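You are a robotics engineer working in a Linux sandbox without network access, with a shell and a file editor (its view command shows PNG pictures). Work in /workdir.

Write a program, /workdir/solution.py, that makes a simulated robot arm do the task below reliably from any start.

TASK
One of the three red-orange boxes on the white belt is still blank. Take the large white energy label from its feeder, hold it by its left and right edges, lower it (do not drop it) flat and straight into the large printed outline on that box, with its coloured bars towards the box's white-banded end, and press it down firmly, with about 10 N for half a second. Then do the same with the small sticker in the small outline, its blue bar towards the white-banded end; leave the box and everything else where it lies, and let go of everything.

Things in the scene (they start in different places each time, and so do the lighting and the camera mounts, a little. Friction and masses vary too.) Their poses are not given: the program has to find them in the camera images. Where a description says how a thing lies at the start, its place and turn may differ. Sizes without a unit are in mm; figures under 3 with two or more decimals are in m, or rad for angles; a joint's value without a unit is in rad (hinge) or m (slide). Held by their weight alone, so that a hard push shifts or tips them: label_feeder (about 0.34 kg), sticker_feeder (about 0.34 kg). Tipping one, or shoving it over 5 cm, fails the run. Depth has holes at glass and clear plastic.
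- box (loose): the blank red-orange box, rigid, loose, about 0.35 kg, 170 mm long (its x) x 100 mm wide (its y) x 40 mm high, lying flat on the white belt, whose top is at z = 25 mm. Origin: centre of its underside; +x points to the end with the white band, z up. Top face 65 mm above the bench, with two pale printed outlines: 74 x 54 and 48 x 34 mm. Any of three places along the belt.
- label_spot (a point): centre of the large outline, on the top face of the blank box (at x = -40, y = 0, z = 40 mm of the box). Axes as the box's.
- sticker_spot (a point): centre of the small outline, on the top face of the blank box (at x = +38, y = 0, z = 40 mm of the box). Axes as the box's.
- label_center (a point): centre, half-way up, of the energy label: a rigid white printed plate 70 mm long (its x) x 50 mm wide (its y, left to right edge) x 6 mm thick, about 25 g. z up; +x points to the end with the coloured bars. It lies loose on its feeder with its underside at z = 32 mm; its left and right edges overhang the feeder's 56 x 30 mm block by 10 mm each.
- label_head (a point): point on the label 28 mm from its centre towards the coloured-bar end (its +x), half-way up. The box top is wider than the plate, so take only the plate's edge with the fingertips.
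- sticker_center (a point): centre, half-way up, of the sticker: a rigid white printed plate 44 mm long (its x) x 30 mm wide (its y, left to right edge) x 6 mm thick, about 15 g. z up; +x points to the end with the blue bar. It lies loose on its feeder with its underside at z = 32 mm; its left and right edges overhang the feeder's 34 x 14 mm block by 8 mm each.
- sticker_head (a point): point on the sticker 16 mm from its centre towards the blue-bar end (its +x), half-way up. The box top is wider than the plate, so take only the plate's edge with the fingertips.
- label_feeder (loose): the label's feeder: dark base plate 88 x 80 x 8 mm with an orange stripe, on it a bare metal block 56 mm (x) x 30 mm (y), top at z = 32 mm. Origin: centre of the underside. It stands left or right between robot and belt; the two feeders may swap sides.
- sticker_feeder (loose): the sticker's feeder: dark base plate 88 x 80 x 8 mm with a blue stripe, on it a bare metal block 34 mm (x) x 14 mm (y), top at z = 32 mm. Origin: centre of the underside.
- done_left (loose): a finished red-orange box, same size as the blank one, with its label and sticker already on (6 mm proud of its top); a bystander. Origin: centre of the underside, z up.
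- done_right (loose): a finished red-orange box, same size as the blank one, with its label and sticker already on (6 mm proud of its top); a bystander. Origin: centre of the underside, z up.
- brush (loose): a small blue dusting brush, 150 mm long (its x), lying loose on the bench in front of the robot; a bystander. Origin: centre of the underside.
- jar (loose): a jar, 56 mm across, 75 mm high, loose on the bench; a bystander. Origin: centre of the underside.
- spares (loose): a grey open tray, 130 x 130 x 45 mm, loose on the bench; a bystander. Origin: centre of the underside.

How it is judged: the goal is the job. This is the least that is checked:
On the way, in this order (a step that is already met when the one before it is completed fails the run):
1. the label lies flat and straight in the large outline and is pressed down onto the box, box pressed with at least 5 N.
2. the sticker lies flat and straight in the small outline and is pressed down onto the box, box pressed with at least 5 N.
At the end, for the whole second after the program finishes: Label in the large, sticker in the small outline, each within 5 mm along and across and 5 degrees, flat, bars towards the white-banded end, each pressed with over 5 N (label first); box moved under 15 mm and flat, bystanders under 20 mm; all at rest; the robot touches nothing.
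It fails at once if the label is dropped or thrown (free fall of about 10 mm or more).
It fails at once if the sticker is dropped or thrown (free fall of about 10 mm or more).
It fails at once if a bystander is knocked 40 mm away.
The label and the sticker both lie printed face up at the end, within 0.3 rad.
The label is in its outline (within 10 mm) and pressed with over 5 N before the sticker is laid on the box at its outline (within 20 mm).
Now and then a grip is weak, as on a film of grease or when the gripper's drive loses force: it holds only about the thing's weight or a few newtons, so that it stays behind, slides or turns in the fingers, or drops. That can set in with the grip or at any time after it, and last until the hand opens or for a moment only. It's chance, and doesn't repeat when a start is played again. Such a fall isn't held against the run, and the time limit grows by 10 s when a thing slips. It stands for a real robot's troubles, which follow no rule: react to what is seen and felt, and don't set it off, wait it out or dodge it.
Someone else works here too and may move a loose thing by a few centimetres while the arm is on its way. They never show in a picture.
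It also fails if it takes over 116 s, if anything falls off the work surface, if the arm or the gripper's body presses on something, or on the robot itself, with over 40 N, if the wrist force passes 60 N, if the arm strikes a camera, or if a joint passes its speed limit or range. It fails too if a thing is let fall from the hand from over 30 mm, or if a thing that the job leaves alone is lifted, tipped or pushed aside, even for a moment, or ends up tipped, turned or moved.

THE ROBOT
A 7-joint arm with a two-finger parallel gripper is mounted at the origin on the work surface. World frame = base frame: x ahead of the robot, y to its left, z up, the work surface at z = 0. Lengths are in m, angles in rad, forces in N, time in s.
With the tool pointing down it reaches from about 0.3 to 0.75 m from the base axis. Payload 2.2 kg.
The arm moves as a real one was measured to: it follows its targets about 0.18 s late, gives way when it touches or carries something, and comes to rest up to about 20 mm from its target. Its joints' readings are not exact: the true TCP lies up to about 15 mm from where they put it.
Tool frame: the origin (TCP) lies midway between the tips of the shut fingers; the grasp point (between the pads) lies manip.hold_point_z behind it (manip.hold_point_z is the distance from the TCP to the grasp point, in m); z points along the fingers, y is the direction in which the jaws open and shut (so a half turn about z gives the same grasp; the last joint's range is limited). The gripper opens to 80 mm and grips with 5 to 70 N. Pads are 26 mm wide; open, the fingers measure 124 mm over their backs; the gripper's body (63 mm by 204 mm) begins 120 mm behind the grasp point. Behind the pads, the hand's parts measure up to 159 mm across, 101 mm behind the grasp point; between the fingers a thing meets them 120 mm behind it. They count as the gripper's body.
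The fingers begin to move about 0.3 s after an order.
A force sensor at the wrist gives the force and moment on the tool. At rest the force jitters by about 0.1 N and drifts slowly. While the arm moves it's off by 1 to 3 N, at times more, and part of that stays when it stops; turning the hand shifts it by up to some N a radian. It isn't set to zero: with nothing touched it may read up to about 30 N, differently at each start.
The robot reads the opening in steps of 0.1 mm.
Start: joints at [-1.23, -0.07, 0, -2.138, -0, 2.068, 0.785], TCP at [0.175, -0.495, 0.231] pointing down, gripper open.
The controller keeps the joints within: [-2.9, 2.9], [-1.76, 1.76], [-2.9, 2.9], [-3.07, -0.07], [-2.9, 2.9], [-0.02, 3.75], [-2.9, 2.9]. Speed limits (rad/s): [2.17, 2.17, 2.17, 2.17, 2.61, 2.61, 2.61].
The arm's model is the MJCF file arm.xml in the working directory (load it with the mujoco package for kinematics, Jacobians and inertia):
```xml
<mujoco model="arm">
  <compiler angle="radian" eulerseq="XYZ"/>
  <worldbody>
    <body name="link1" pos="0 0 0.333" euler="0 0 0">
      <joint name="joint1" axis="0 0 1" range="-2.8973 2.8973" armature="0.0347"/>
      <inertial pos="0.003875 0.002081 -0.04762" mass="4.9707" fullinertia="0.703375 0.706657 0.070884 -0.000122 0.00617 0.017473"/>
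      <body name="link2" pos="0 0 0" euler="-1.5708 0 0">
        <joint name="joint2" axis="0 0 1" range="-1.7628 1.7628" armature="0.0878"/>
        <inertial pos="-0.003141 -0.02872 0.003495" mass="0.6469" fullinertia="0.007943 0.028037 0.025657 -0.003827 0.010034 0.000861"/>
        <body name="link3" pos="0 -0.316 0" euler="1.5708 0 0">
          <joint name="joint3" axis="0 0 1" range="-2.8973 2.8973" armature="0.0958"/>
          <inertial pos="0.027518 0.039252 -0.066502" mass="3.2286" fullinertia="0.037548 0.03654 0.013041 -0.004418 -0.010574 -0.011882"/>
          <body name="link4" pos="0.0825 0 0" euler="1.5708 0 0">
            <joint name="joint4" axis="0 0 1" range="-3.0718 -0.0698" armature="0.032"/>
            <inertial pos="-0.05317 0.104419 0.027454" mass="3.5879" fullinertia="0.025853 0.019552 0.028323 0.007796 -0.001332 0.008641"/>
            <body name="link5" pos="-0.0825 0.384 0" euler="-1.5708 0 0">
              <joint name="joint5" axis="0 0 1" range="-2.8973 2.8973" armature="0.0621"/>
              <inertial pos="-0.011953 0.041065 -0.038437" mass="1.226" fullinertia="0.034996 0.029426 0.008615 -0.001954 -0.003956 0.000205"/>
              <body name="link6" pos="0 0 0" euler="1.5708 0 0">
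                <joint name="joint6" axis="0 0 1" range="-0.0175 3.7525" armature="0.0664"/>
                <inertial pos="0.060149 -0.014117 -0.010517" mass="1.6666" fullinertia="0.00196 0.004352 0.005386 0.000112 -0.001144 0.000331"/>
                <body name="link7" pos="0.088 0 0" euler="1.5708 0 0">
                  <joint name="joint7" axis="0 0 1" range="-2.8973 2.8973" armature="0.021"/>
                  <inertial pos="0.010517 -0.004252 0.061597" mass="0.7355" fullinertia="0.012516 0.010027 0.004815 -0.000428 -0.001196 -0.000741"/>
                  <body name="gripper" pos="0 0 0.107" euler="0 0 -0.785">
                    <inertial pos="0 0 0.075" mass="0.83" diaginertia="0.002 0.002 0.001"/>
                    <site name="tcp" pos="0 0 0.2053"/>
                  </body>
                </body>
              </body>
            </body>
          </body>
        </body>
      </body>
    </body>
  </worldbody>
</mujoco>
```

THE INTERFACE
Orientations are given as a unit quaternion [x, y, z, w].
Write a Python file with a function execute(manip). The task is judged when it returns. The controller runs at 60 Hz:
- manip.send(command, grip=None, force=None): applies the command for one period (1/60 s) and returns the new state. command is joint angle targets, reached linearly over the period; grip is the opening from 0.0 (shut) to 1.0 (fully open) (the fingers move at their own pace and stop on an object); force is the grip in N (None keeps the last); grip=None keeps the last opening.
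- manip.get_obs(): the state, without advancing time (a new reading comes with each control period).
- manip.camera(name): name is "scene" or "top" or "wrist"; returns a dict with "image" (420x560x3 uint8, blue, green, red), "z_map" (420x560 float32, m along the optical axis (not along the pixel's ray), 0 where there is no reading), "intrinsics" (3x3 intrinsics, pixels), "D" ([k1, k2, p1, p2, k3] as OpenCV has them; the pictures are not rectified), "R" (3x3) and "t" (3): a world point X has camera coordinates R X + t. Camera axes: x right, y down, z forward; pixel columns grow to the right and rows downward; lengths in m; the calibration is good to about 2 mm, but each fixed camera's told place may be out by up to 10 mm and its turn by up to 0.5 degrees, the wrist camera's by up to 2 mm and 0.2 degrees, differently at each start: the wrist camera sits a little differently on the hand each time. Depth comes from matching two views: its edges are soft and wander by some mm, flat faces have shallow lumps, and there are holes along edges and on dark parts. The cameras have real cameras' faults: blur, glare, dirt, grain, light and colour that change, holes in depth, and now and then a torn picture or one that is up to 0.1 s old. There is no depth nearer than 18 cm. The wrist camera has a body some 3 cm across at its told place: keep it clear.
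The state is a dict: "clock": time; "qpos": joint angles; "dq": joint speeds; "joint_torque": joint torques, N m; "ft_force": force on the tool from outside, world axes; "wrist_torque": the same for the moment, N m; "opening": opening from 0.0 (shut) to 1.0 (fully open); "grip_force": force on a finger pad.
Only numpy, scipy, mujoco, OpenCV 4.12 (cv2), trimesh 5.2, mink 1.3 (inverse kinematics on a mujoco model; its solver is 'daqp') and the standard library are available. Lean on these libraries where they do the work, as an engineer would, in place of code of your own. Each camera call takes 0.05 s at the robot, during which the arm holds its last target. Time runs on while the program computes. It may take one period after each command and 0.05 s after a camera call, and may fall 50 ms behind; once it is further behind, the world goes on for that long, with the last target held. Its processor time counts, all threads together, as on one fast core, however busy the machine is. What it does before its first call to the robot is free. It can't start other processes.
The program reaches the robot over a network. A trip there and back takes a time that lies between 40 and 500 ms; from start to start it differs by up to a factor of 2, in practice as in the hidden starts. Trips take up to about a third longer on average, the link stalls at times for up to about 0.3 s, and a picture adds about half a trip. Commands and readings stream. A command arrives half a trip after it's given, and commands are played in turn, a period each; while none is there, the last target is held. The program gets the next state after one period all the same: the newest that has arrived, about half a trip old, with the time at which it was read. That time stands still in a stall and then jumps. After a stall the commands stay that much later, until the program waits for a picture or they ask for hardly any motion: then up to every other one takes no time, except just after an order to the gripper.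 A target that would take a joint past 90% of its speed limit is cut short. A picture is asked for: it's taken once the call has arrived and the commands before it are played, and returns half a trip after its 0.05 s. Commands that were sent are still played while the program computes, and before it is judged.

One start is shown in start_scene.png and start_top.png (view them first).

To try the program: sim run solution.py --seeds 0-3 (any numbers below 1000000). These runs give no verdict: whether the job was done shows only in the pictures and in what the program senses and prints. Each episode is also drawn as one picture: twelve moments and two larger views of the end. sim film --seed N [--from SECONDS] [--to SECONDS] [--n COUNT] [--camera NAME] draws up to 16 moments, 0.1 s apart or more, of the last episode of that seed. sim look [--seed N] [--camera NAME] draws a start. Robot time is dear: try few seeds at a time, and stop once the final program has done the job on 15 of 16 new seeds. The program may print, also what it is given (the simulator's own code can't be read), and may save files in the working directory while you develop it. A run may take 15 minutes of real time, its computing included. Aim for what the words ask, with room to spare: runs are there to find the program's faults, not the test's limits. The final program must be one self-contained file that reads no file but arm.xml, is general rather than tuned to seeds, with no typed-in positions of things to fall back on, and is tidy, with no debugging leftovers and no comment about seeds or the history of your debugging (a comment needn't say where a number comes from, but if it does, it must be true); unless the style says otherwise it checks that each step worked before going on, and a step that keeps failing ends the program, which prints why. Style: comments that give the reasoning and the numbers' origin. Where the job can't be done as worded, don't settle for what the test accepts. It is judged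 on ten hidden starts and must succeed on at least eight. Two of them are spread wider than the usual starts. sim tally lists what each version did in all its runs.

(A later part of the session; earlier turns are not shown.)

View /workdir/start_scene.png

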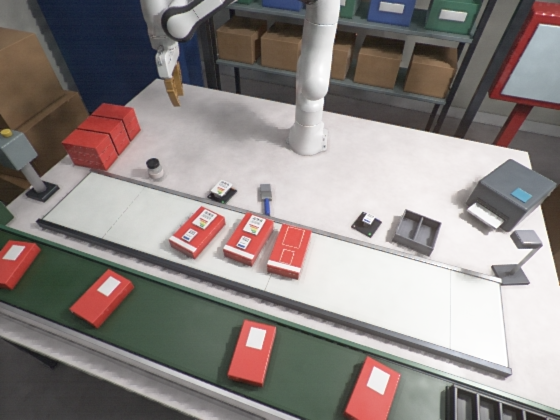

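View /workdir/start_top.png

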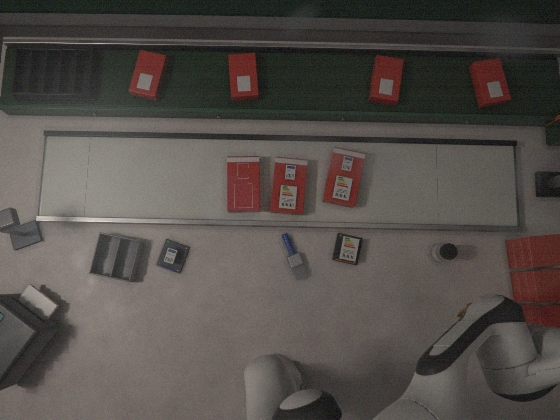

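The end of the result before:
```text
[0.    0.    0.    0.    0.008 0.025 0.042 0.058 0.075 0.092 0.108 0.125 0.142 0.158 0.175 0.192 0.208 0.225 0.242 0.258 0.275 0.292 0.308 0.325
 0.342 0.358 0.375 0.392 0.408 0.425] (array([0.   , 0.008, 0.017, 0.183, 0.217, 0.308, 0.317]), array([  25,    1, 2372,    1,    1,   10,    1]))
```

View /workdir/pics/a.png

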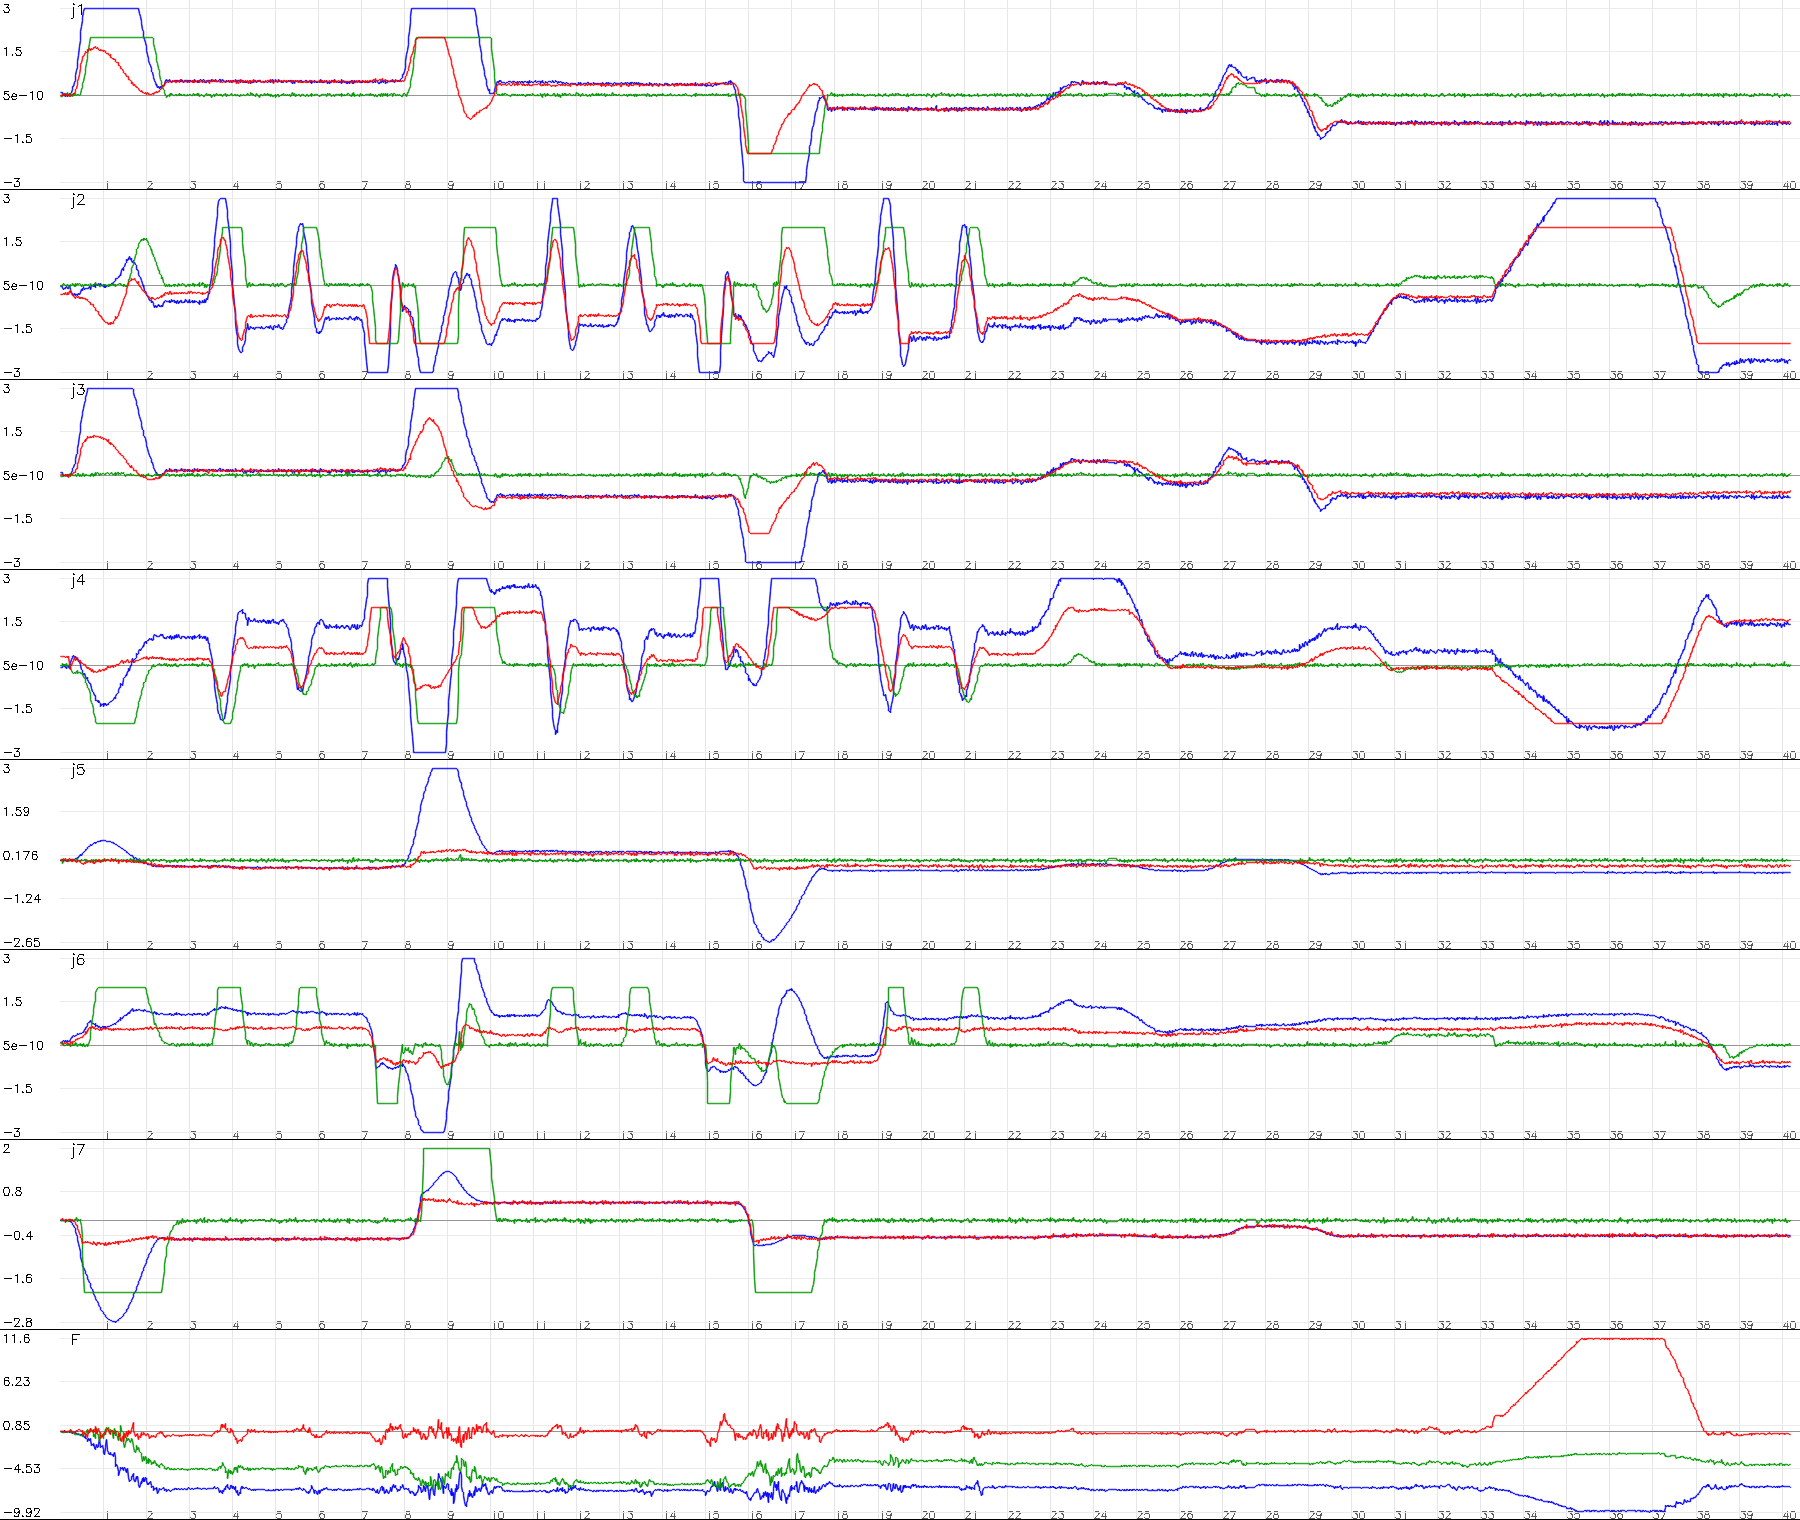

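```bash
cd /workdir; cat > dev/a4.py <<'E'
import sys;sys.path.insert(0,'dev')
from p1 import *
from plot import plot
from scipy.signal import lfilter,savgol_filter
np.set_printoptions(precision=3,suppress=True,linewidth=170)
L,P=pickle.load(open('data/p1.pkl','rb'))
t=np.array([l[2]['clock'] for l in L]);qc=np.array([l[1] for l in L]);g=lambda k:np.array([l[2][k] for l in L])
q,dq,F,T=g('qpos'),g('dq'),g('ft_force'),g('joint_torque')
N=len(t);Js=np.zeros((N,6,7));G=np.zeros((N,7));Ms=np.zeros((N,7,7))
for i in range(N):
    D.qpos[:]=q[i];D.qvel[:]=dq[i];mujoco.mj_forward(m,D);mujoco.mj_jacSite(m,D,Js[i,:3],Js[i,3:],0);G[i]=D.qfrc_bias
    for k in range(7):mujoco.mj_mulM(m,D,Ms[i,k],np.eye(7)[k])
y=T-G
def fit(d,a,sl):
    qd=np.array([np.interp(np.arange(N)-d,np.arange(N),qc[:,j]) for j in range(7)]).T
    qd=lfilter([a],[1,a-1],qd-qd[0],axis=0)+qd[0]
    e=qd-q;cols=[]
    for v in(e,-dq):
        for j in range(7):cols.append(v*np.eye(7)[j])
        for k in range(6):cols.append(Js[:,k]*(Js[:,k]*v).sum(1)[:,None])
    for j in range(7):cols.append(np.ones((N,1))*np.eye(7)[j])
    A=np.stack(cols,-1);As=A[sl].reshape(-1,len(cols));b=y[sl].ravel();w=np.ones(len(b))
    for _ in range(6):
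        c=np.linalg.lstsq(As*w[:,None],b*w,rcond=None)[0];r=As@c-b;w=1/np.sqrt(1+(r/.05)**2)
    return np.mean(np.abs(r)),d,a,c,A@c
for sl in(slice(0,450),slice(450,900),slice(900,1400),slice(0,N)):
    R=sorted([fit(d,a,sl) for d in np.arange(6,16,.5) for a in(1,.5,.3,.2)],key=lambda r:r[0])
    r=R[0];print([x[:3] for x in R[:3]]);c=r[3];print(c[:7],c[7:13],c[13:20],c[20:26],c[26:],sep='\n')
tt=np.arange(N)/60
acc=savgol_filter(dq,11,2,deriv=1,delta=1/60,axis=0);fr=y-np.einsum('nij,nj->ni',Ms,acc)
for j in range(7):
    s=(np.abs(dq[:,j])>.012)
    if s.sum()>20:print(j,s.sum(),np.linalg.lstsq(np.c_[np.sign(dq[s,j]),dq[s,j],np.ones(s.sum())],fr[s,j],rcond=None)[0])
plot(tt,[('j%d'%(j+1),np.clip(np.c_[r[4][:,j]-y[:,j],dq[:,j]*20,fr[:,j]],-3,3)) for j in range(7)])
E
python dev/a4.py
```

View /workdir/pics/a.png

```text
[(np.float64(0.04309346939368342), np.float64(10.0), 0.2), (np.float64(0.04319324124730826), np.float64(13.0), 1), (np.float64(0.043276476639229546), np.float64(12.0), 0.5)]
[   83.3      45.262   136.46     25.922 -1945.728    22.303     3.814]
[195.228 124.26  335.535   1.701   5.743  21.93 ]
[ 7.797  6.19  -9.551  4.511 -0.73   1.81   0.364]
[12.304  9.643 25.398  2.851  1.657  2.422]
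[-0.356 -0.014  0.098 -0.153  0.027 -0.004  0.019]
[(np.float64(0.08780617875258961), np.float64(9.5), 0.2), (np.float64(0.08803771485350949), np.float64(9.0), 0.2), (np.float64(0.08810399770088484), np.float64(10.5), 0.3)]
[ 92.979  37.604 111.411  45.277 437.185  22.691  10.625]
[105.41  112.271 379.585  15.496   3.562  14.122]
[  9.575   6.175 -29.482   8.048   3.295   1.497   0.698]
[-5.573  6.376 31.674 -0.25  -0.206 -0.217]
[-0.644  0.073  0.768 -0.15  -0.058 -0.026  0.013]
[(np.float64(0.06292190397960636), np.float64(9.5), 0.2), (np.float64(0.06417006523528965), np.float64(10.0), 0.2), (np.float64(0.06447537606689996), np.float64(9.0), 0.2)]
[  66.509   37.351   21.439   38.385 -462.969   23.136    8.357]
[143.274 179.203 351.171   6.839   9.152  16.863]
[  6.27    6.169 -11.803   6.015  -1.891   1.822   0.824]
[10.366 17.448 26.557  2.873  1.897  2.119]
[-0.174 -0.002 -0.219 -0.148  0.044 -0.076 -0.002]
[(np.float64(0.0830380535740097), np.float64(10.0), 0.2), (np.float64(0.08398361064545902), np.float64(10.5), 0.2), (np.float64(0.08422175228739585), np.float64(11.0), 0.3)]
[   72.47     37.573    17.222    37.345 -2464.5      24.232     4.26 ]
[160.897 222.919 382.064   0.164   8.054  21.687]
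[  6.44    5.913 -29.586   5.861  -1.203   1.88    0.395]
[ 8.562 19.893 29.321  2.922  1.068  2.421]
[-0.229  0.073 -0.249 -0.232  0.01  -0.086 -0.002]
0 396 [ 0.82   0.288 -0.12 ]
1 734 [ 1.16  -0.005 -1.372]
2 35 [ 1.065 -7.605 -0.026]
3 545 [0.998 0.134 0.942]
5 736 [ 0.572 -0.065 -0.014]
6 324 [ 0.499  0.035 -0.018]
```

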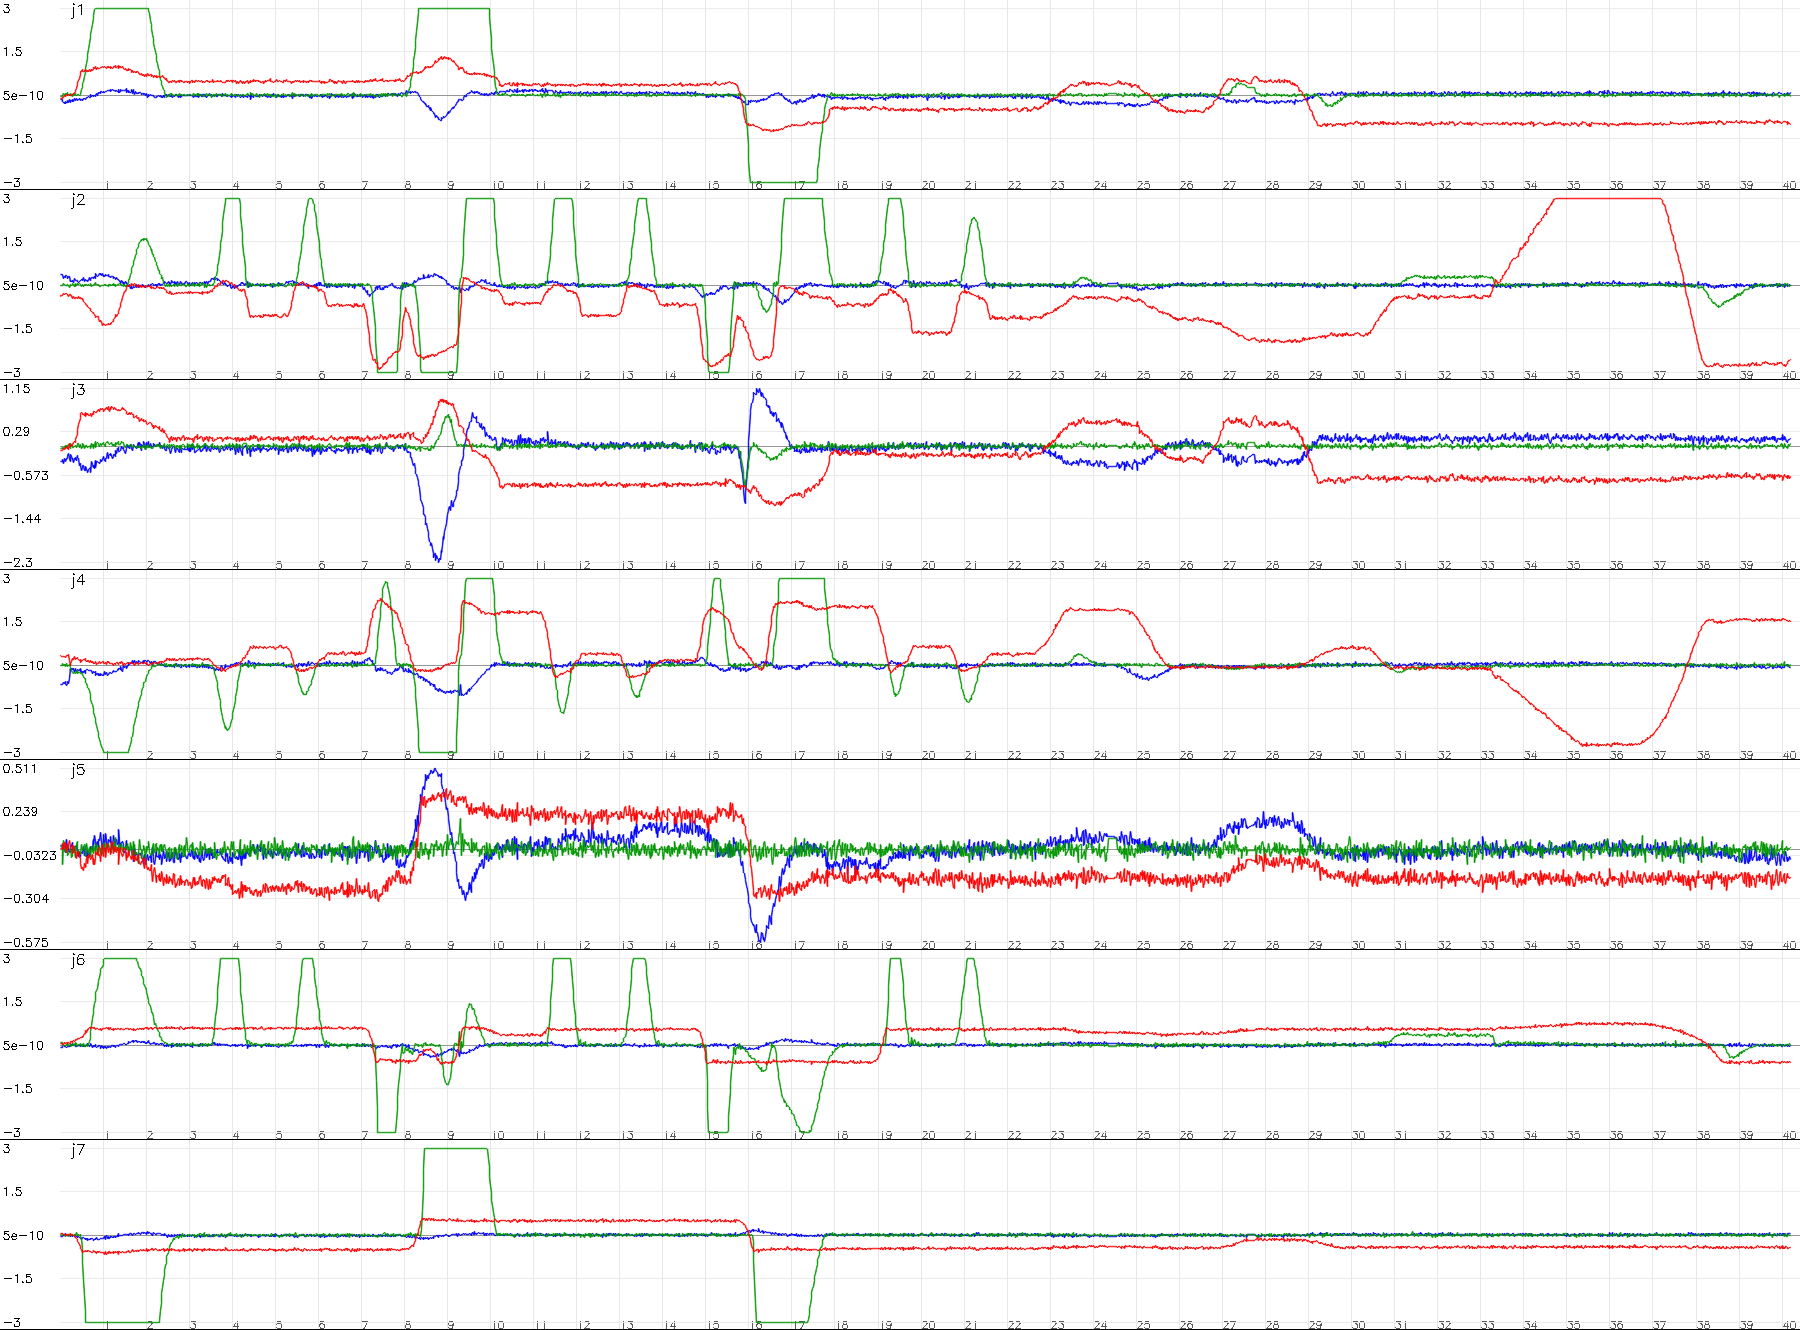

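```bash
cd /workdir; sed -i 's/mujoco.mj_jacSite(m,D,Js\[i,:3\],Js\[i,3:\],0)/mujoco.mj_jacBody(m,D,Js[i,:3],Js[i,3:],8)/; s/np.arange(6,16,.5)/np.arange(8,20,.5)/' dev/a4.py; python dev/a4.py
```

```text
[(np.float64(0.030372615884514884), np.float64(12.5), 0.5), (np.float64(0.030384448271314635), np.float64(13.5), 1), (np.float64(0.030687701486165536), np.float64(11.5), 0.3)]
[ 42.839  29.199  49.933  22.311 494.774  25.153  10.49 ]
[366.822 417.154 405.429  13.233   9.102  15.412]
[  4.515   5.486 -10.89    5.146  -0.849   2.203   0.998]
[29.983 38.722 35.112  2.053  2.03   2.009]
[-0.02  -0.001 -0.002 -0.122  0.025 -0.018  0.019]
[(np.float64(0.060102297828163544), np.float64(9.5), 0.2), (np.float64(0.06019404151629207), np.float64(10.0), 0.2), (np.float64(0.06083083802073573), np.float64(12.5), 1)]
[45.671 28.259 50.032 29.888 27.113 22.724  9.285]
[381.992 362.734 389.506  15.129  14.773  15.258]
[  4.864   5.406 -18.613   7.303  -0.99    1.589   0.934]
[42.443 29.054 30.513  1.463  1.913  1.986]
[-0.062  0.041  0.004 -0.138 -0.013 -0.031  0.011]
[(np.float64(0.038233727981383324), np.float64(13.5), 1), (np.float64(0.03823640271973186), np.float64(12.5), 0.5), (np.float64(0.03863155995634559), np.float64(11.5), 0.3)]
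[ 38.625  27.495  53.206  25.714 225.773  25.117  10.437]
[435.089 415.338 412.897  16.322  15.811  14.422]
[  4.082   5.859 -13.17    5.424  -1.774   2.103   1.108]
[32.362 38.972 35.761  2.135  1.815  1.94 ]
[ 0.024  0.06   0.046 -0.184  0.002 -0.075  0.   ]
[(np.float64(0.0445093595659981), np.float64(10.0), 0.2), (np.float64(0.044635823413263685), np.float64(11.5), 0.3), (np.float64(0.04470098204193688), np.float64(12.5), 0.5)]
[ 40.162  29.595  51.539  25.655 203.622  25.27   10.523]
[403.819 386.994 397.397  14.272  13.639  14.338]
[ 3.784  5.537 -8.41   4.874 -1.839  1.929  0.951]
[30.656 31.935 29.84   2.258  1.863  1.728]
[-0.005  0.032  0.014 -0.134 -0.003 -0.045  0.003]
0 396 [ 0.82   0.288 -0.12 ]
1 734 [ 1.16  -0.005 -1.372]
2 35 [ 1.065 -7.605 -0.026]
3 545 [0.998 0.134 0.942]
5 736 [ 0.572 -0.065 -0.014]
6 324 [ 0.499  0.035 -0.018]
```

```bash
cd /workdir; cat > dev/p0.py <<'E'
import pickle, time
def execute(manip):
    d={'o':manip.get_obs()}
    for n in ('scene','top','wrist'): d[n]=manip.camera(n)
    k=time.time_ns()%10**9;print(k)
    pickle.dump(d,open('data/start_%d.pkl'%k,'wb'))
E
sim run dev/p0.py --seeds 2-21 | grep -v -e peaks -e printed | paste - - > data/seedmap.txt; cat data/seedmap.txt
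cat > dev/a5.py <<'E'
import numpy as np,pickle,cv2,glob
np.set_printoptions(precision=4,suppress=True,linewidth=170)
L,P=pickle.load(open('data/p1.pkl','rb'))
def cloud(c):
    u,v=np.meshgrid(np.arange(560),np.arange(420))
    n=cv2.undistortPoints(np.stack([u,v],-1).reshape(-1,1,2).astype(float),c['intrinsics'],c['D']).reshape(420,560,2)
    return (np.dstack([n,np.ones((420,560))])*c['z_map'][...,None]-c['t'])@c['R']
def plane(Q,c0):
    s=np.abs(Q[:,2]-np.median(Q[:,2]))<.008
    for i in range(5):
        A=np.c_[Q[:,:2]-c0,np.ones(len(Q))];k=np.linalg.lstsq(A[s],Q[s,2],rcond=None)[0];r=Q[:,2]-A@k;s=np.abs(r)<.003
    return k,r[s].std()
R=[(290,188,326,242),(288,204,333,266),(288,215,338,285),(247,143,310,232),(238,158,314,260),(232,168,318,280),(235,70,355,260),(220,60,360,280),(210,50,360,300)]
ims=[]
for (n,c,o),r in zip(P,R):
    X=cloud(c);ok=c['z_map']>0;Q=X[r[1]:r[3],r[0]:r[2]][ok[r[1]:r[3],r[0]:r[2]]];c0=Q[:,:2].mean(0)
    k,s=plane(X[ok],c0);print(n,c0,k,round(s,5),plane(Q,c0))
    res=X[...,2]-(X[...,:2]-c0)@k[:2]-k[2];ims.append(cv2.applyColorMap(((res*3e4+128)%256).astype(np.uint8),2)*ok[...,None])
cv2.imwrite('pics/b.png',np.vstack([np.hstack(ims[k:k+3]) for k in(0,3,6)])[::2,::2])
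for f in glob.glob('data/start*'):
    c=pickle.load(open(f,'rb'))['wrist'];X=cloud(c)[c['z_map']>0];print(plane(X,[.175,-.494]),len(X))
I=[cv2.resize(pickle.load(open(f,'rb'))['wrist']['image'],None,fx=.5,fy=.5) for f in sorted(glob.glob('data/start*'))[:20]]
cv2.imwrite('pics/c.png',np.vstack([np.hstack(I[k:k+5]) for k in range(0,20,5)]))
Z=[cv2.resize(P[i][1]['image'][y:y+h,x:x+w],None,fx=s,fy=s,interpolation=cv2.INTER_CUBIC) for i,x,y,w,h,s in((2,275,200,75,100,9),(5,215,150,125,150,6),(7,195,0,220,300,3))]
cv2.imwrite('pics/a.png',np.hstack(Z))
E
python dev/a5.py
```

View /workdir/pics/a.png

View /workdir/pics/b.png

View /workdir/pics/c.png

```text
seed 2: ran (2.17 s)	    159971572
seed 3: ran (2.43 s)	    209590577
seed 4: ran (2.37 s)	    252337588
seed 5: ran (2.07 s)	    151426146
seed 6: ran (2.3 s)	    674378205
seed 7: ran (2.53 s)	    770783944
seed 8: ran (2.15 s)	    653178950
seed 9: ran (2.22 s)	    660270155
seed 10: ran (2.44 s)	    11536302
seed 11: ran (2.28 s)	    946412386
seed 12: ran (2.3 s)	    967482371
seed 13: ran (2.26 s)	    980133620
seed 14: ran (2.08 s)	    79468362
seed 15: ran (2.05 s)	    130196988
seed 16: ran (2.27 s)	    136129033
seed 17: ran (2.33 s)	    213246178
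seed 18: ran (2.08 s)	    997316634
seed 19: ran (2.12 s)	    143614029
seed 20: ran (2.43 s)	    314961671
seed 21: ran (2.41 s)	    526253423
20 run	
s [ 0.3394 -0.3927] [ 0.0023 -0.0283  0.0078] 0.00077 (array([ 0.0011, -0.0282,  0.0458]), np.float64(0.0007378916555667095))
s [ 0.3404 -0.39  ] [ 0.0037 -0.0271  0.0074] 0.00072 (array([ 0.0036, -0.0252,  0.0454]), np.float64(0.0006762769185074213))
s [ 0.3409 -0.3892] [ 0.0045 -0.0263  0.0072] 0.0007 (array([ 0.0031, -0.0228,  0.0452]), np.float64(0.0006282729351962018))
l [0.3661 0.2684] [0.0277 0.0045 0.0073] 0.00077 (array([0.0258, 0.0069, 0.0454]), np.float64(0.0007272072876565028))
l [0.3657 0.2701] [0.0266 0.006  0.0069] 0.00073 (array([0.0265, 0.0068, 0.045 ]), np.float64(0.0006694677028506128))
l [0.3632 0.2705] [0.0259 0.0071 0.0066] 0.00071 (array([0.0265, 0.0095, 0.0447]), np.float64(0.0006518069757831419))
b [ 0.5957 -0.1904] [ 0.017  -0.0227  0.0339] 0.00079 (array([ 0.0179, -0.0236,  0.0738]), np.float64(0.0007164132143906955))
b [ 0.5973 -0.1844] [ 0.0172 -0.0222  0.0334] 0.00076 (array([ 0.0178, -0.0224,  0.0734]), np.float64(0.0006745943851326967))
b [ 0.5977 -0.1813] [ 0.0126 -0.0113  0.0719] 0.00098 (array([ 0.0182, -0.0219,  0.0732]), np.float64(0.0006533135287528686))
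(array([-0.0093, -0.0328,  0.0067]), np.float64(0.0008629204868373469)) 160973
(array([-0.0069, -0.029 ,  0.0078]), np.float64(0.0008601374261604123)) 160488
(array([-0.0123, -0.0309,  0.0039]), np.float64(0.0008609512297874847)) 162038
(array([-0.0093, -0.0306,  0.0085]), np.float64(0.0008571577806918224)) 162212
(array([-0.0102, -0.0329,  0.0067]), np.float64(0.0008591623207031543)) 160903
(array([-0.0096, -0.0308,  0.0047]), np.float64(0.0008597255745654914)) 158789
(array([-0.0077, -0.0301,  0.004 ]), np.float64(0.000863537958366191)) 161621
(array([-0.0108, -0.0311,  0.0049]), np.float64(0.0008637811985801514)) 161687
(array([-0.0107, -0.03  ,  0.006 ]), np.float64(0.0008597525618029588)) 162217
(array([-0.0089, -0.0284,  0.0075]), np.float64(0.0008528962920475846)) 160558
(array([-0.0089, -0.0295,  0.0063]), np.float64(0.0008522778897682676)) 161967
(array([-0.009 , -0.0294,  0.0023]), np.float64(0.0008674222300895174)) 158985
(array([-0.0086, -0.0325,  0.0031]), np.float64(0.0008600859798009997)) 161232
(array([-0.0109, -0.0309,  0.0098]), np.float64(0.0008499606838519789)) 159840
(array([-0.008 , -0.0296,  0.0087]), np.float64(0.0008615402872031495)) 160038
(array([-0.0112, -0.0305,  0.0068]), np.float64(0.0008616176469855917)) 160728
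(array([-0.0083, -0.0292,  0.0077]), np.float64(0.0008556037843580898)) 160733
(array([-0.0078, -0.0306,  0.0073]), np.float64(0.0008599001426401975)) 161376
(array([-0.0087, -0.0292,  0.0084]), np.float64(0.0008564371612275551)) 160901
(array([-0.0092, -0.0272,  0.0087]), np.float64(0.0008561277957860158)) 159954
(array([-0.0111, -0.0318,  0.0063]), np.float64(0.0008607259474896801)) 159979
(array([-0.0106, -0.029 ,  0.0067]), np.float64(0.0008547681330957424)) 160542
```

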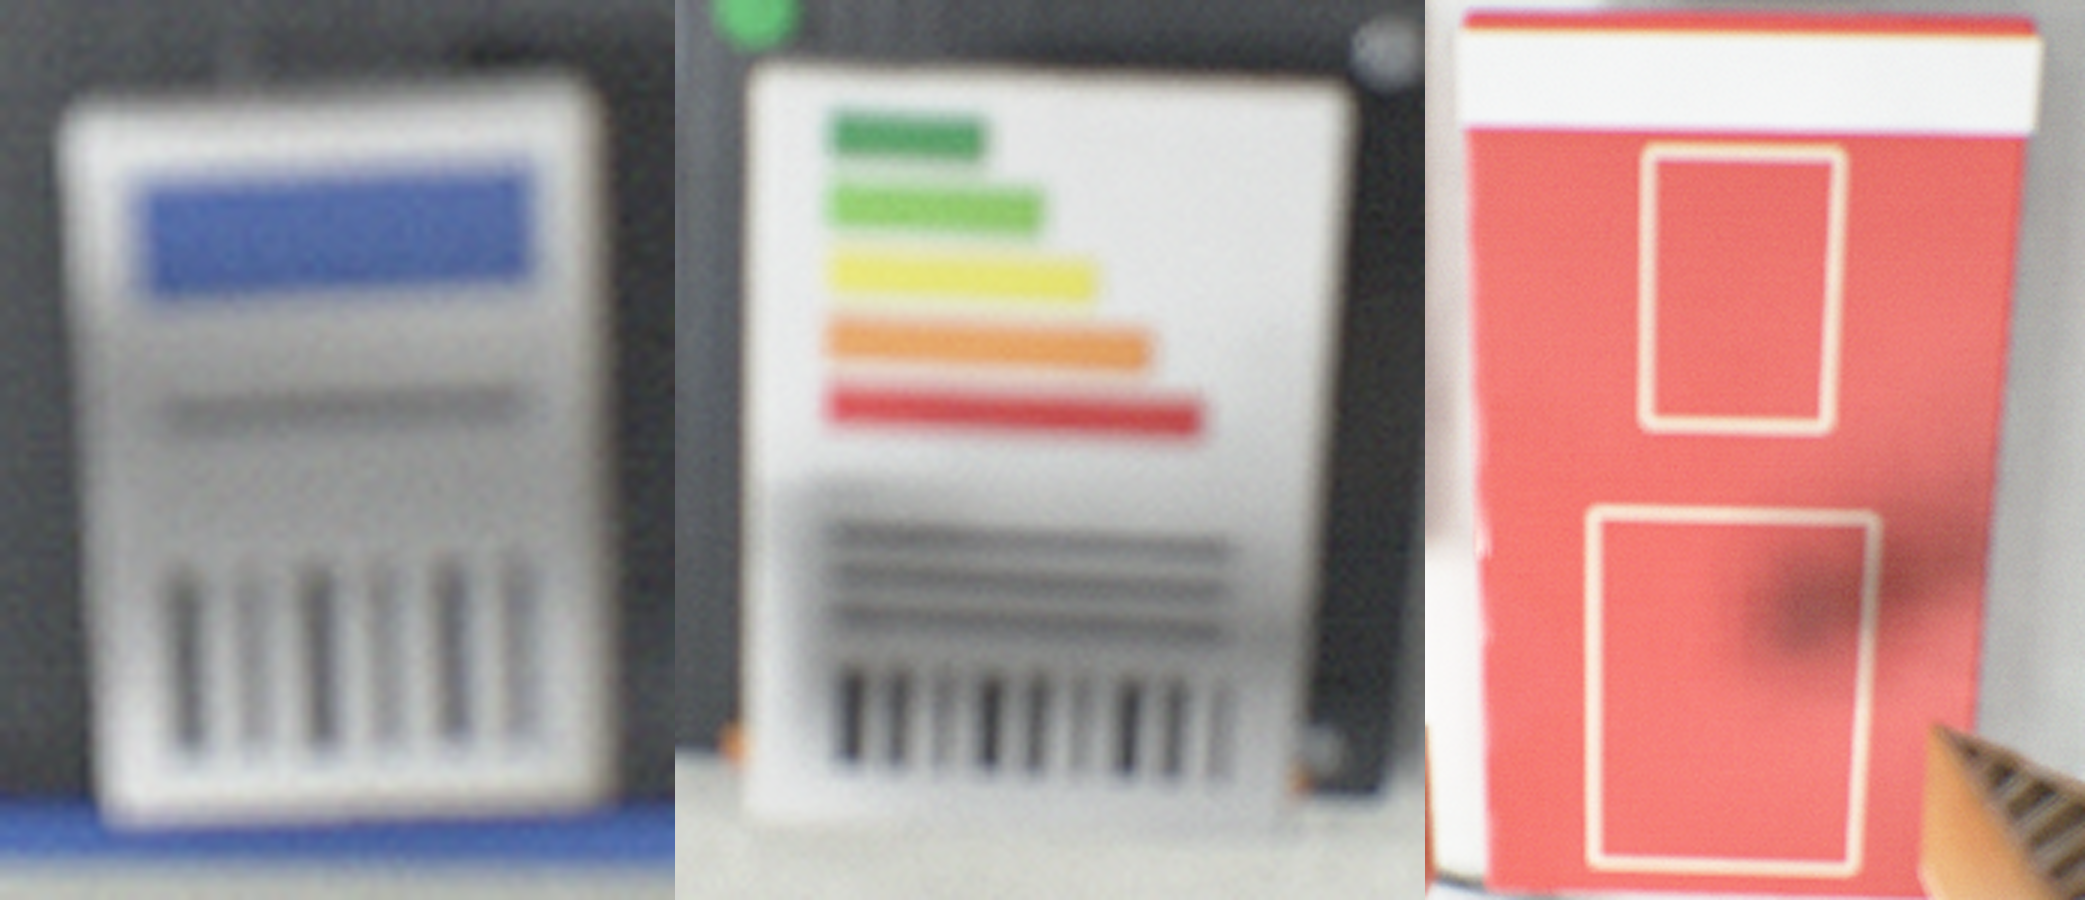

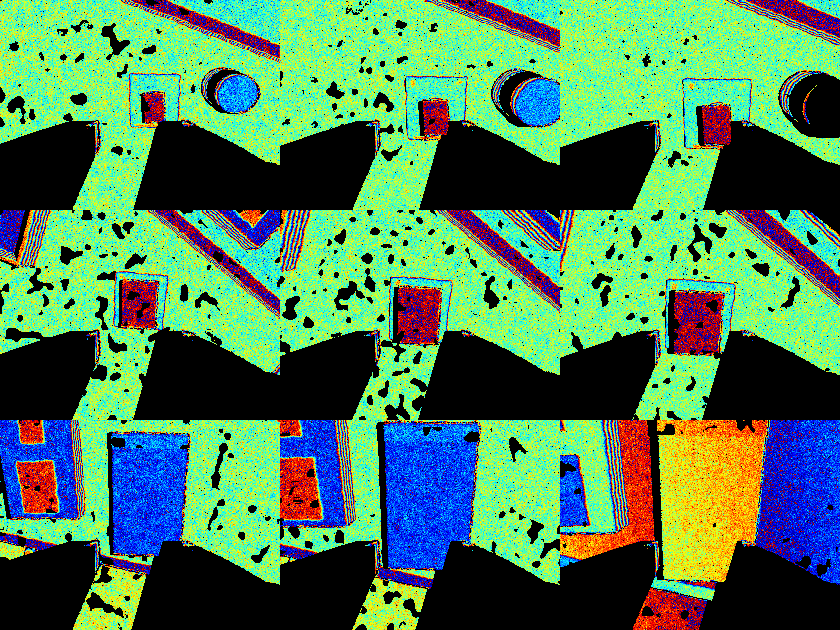

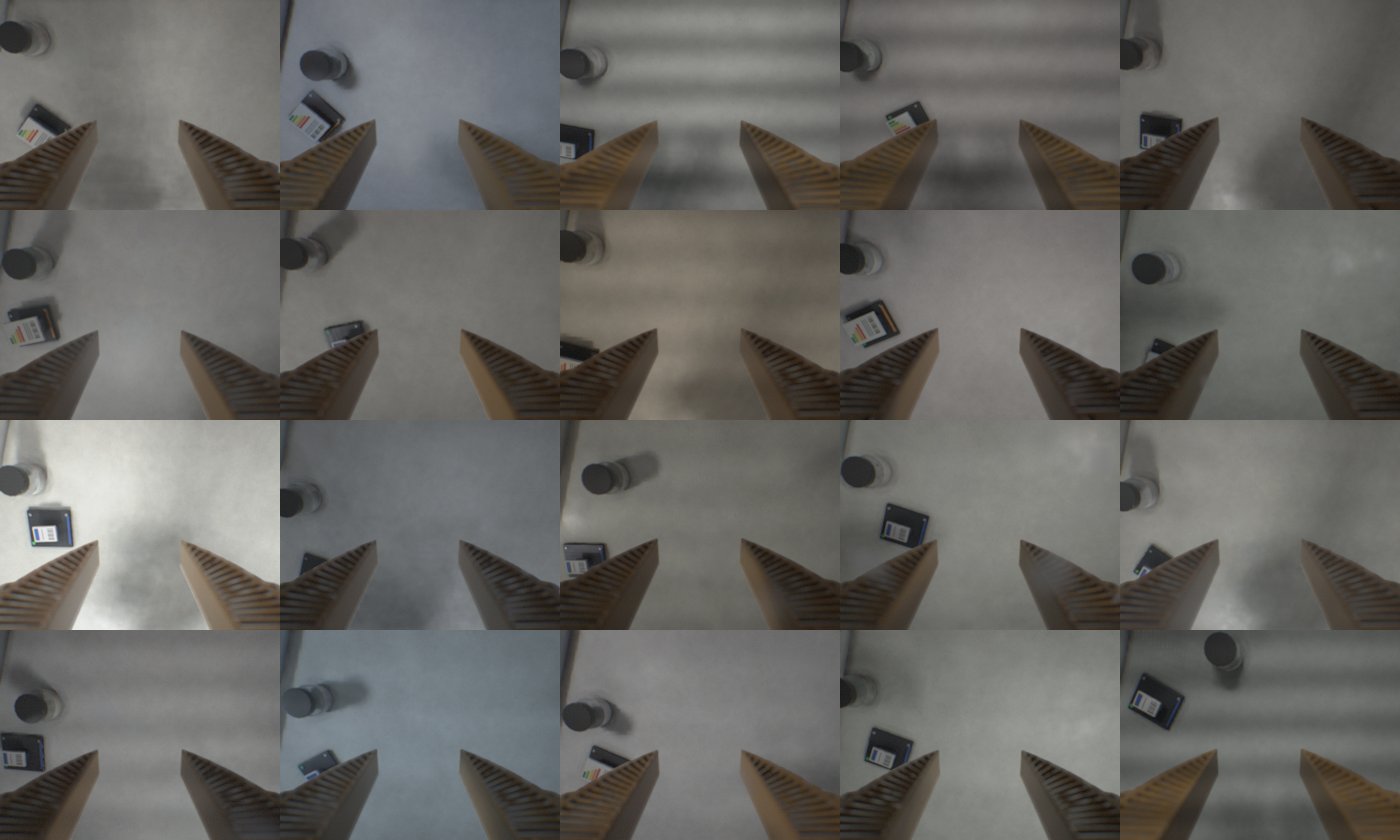

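```bash
cd /workdir; cat > dev/a6.py <<'E'
import numpy as np,pickle,cv2
L,P=pickle.load(open('data/p1.pkl','rb'))
def rect(i,c0,k,corners,size,s):
    c=P[i][1];n=np.array([-k[0],-k[1],1]);n/=np.linalg.norm(n);o=np.r_[c0,k[2]];e=-c['R'].T@c['t']
    r=np.c_[cv2.undistortPoints(np.array(corners,float)[:,None],c['intrinsics'],c['D'])[:,0],np.ones(4)]@c['R']
    X=e+r*((o-e)@n/(r@n))[:,None];print(np.linalg.norm(X-np.roll(X,1,0),axis=1))
    x=X[0]+X[1]-X[2]-X[3];x/=np.linalg.norm(x);y=np.cross(n,x);o=X.mean(0)+(x*.04 if i==7 else 0)
    a,b=np.meshgrid(np.arange(size[0],-size[0],-1/s),np.arange(size[1],-size[1],-1/s),indexing='ij')
    W=o+(a[...,None]*x+b[...,None]*y)*1e-3
    uv=cv2.projectPoints(W.reshape(-1,3),cv2.Rodrigues(c['R'])[0],c['t'],c['intrinsics'],c['D'])[0].reshape(*a.shape,2).astype('f')
    im=cv2.remap(c['image'],uv,None,cv2.INTER_CUBIC)
    for v in range(-100,100,5):
        r=int((size[0]-v)*s);cv2.line(im,(0,r),(im.shape[1],r),(255,255,0) if v%10==0 else (150,150,0));cv2.putText(im,str(v),(0,r),0,.45,(0,255,0))
        r=int((size[1]-v)*s);cv2.line(im,(r,0),(r,im.shape[0]),(255,255,0) if v%10==0 else (150,150,0))
        if v%10==0:cv2.putText(im,str(v),(r,12),0,.45,(0,255,0))
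    return im[:1080]
f=lambda pts,x0,y0,s,ox:[((x-ox+.5)/s-.5+x0,(y+.5)/s-.5+y0) for x,y in pts]
cv2.imwrite('pics/a.png',np.hstack([rect(2,[.3409,-.3892],[.0045,-.0263,.0452],f([(60,112),(596,82),(612,808),(100,828)],275,200,9,0),(27,18),20),
rect(5,[.3632,.2705],[.026,.007,.0447],f([(748,66),(1356,90),(1292,838),(745,815)],215,150,6,675),(45,30),12),
rect(7,[.5973,-.1844],[.0178,-.0224,.0734],f([(1594,512),(1874,519),(1853,870),(1596,862)],195,0,3,1425),(90,55),6)]))
E
python dev/a6.py
```

View /workdir/pics/a.png

```text
[0.04542289 0.03109907 0.04563065 0.03124785]
[0.06968932 0.05127346 0.06990547 0.0506143 ]
[0.07373852 0.05358042 0.0736681  0.0534222 ]
```

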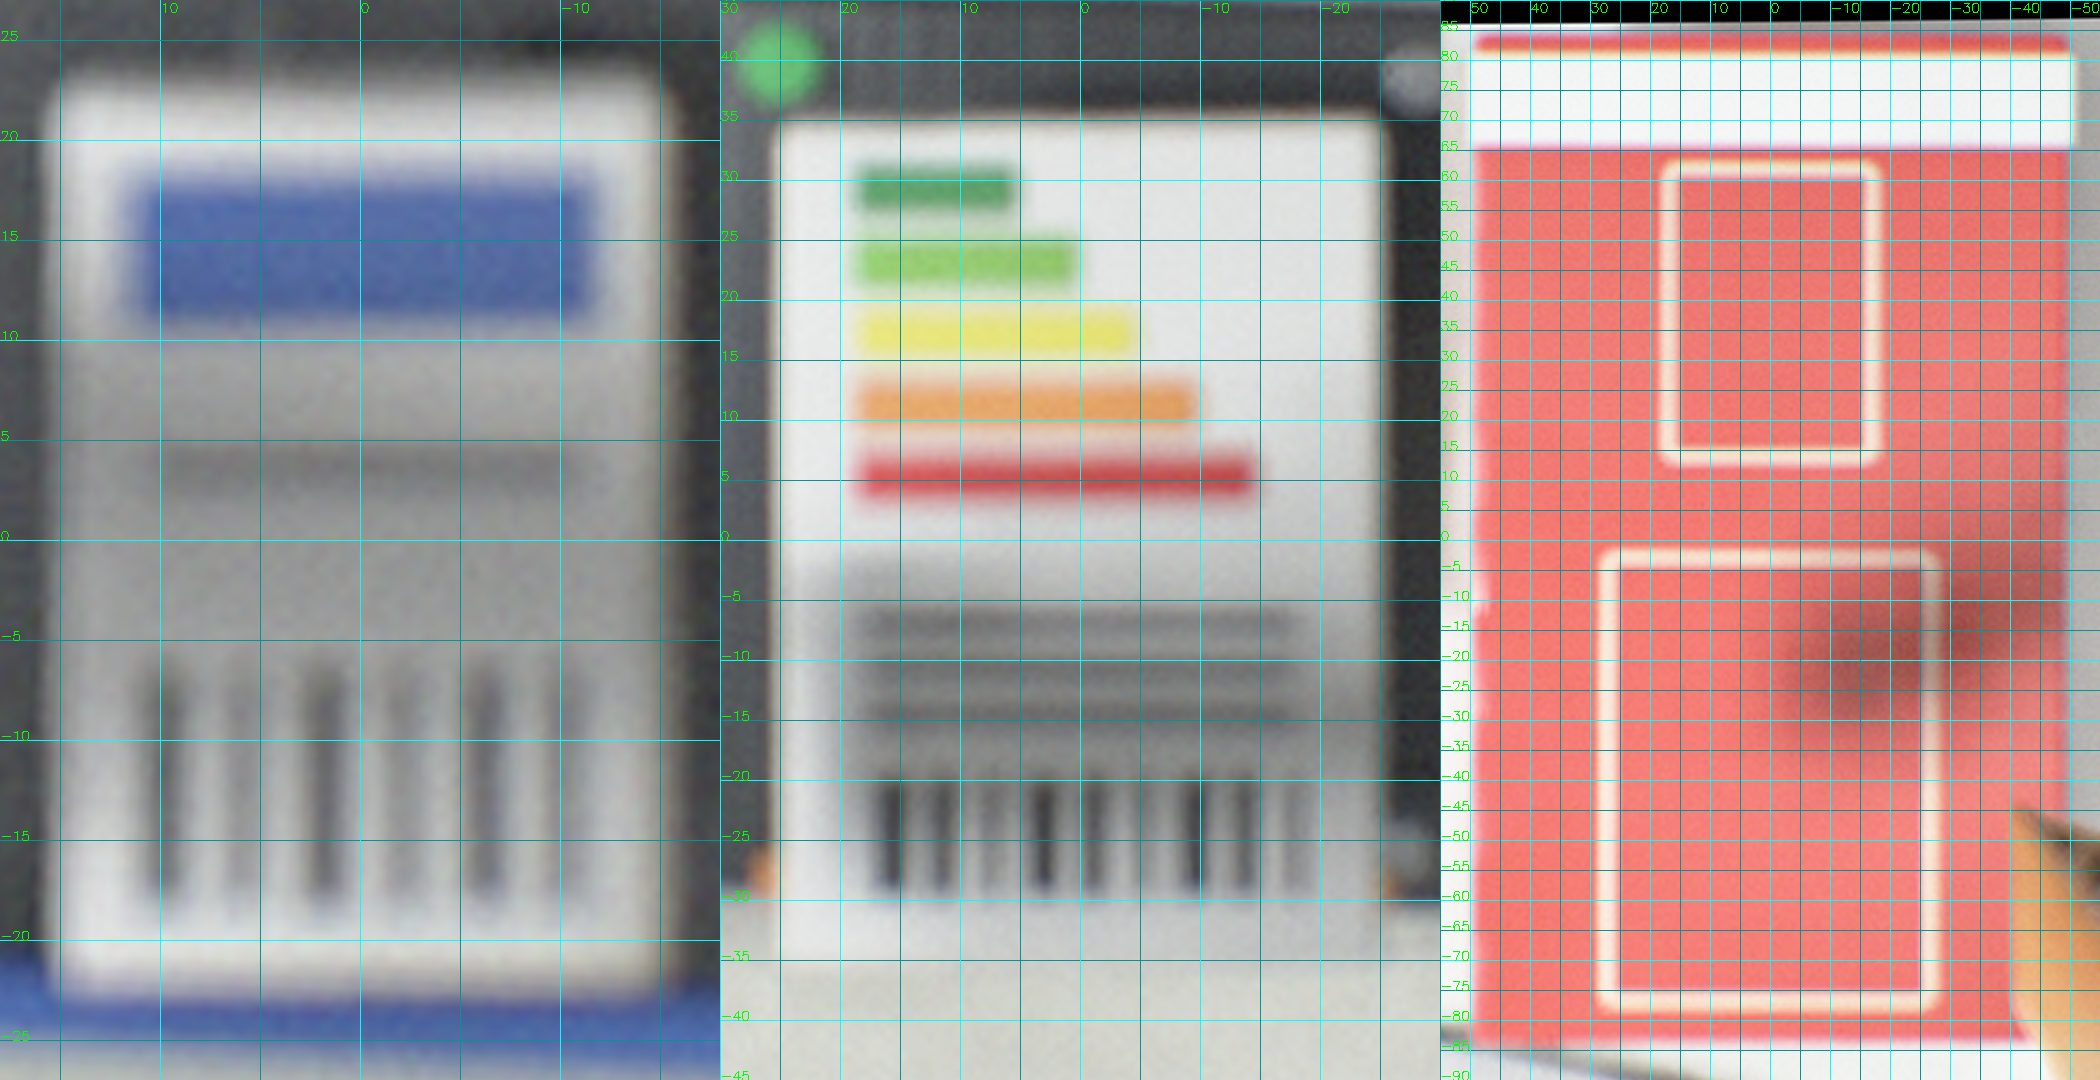

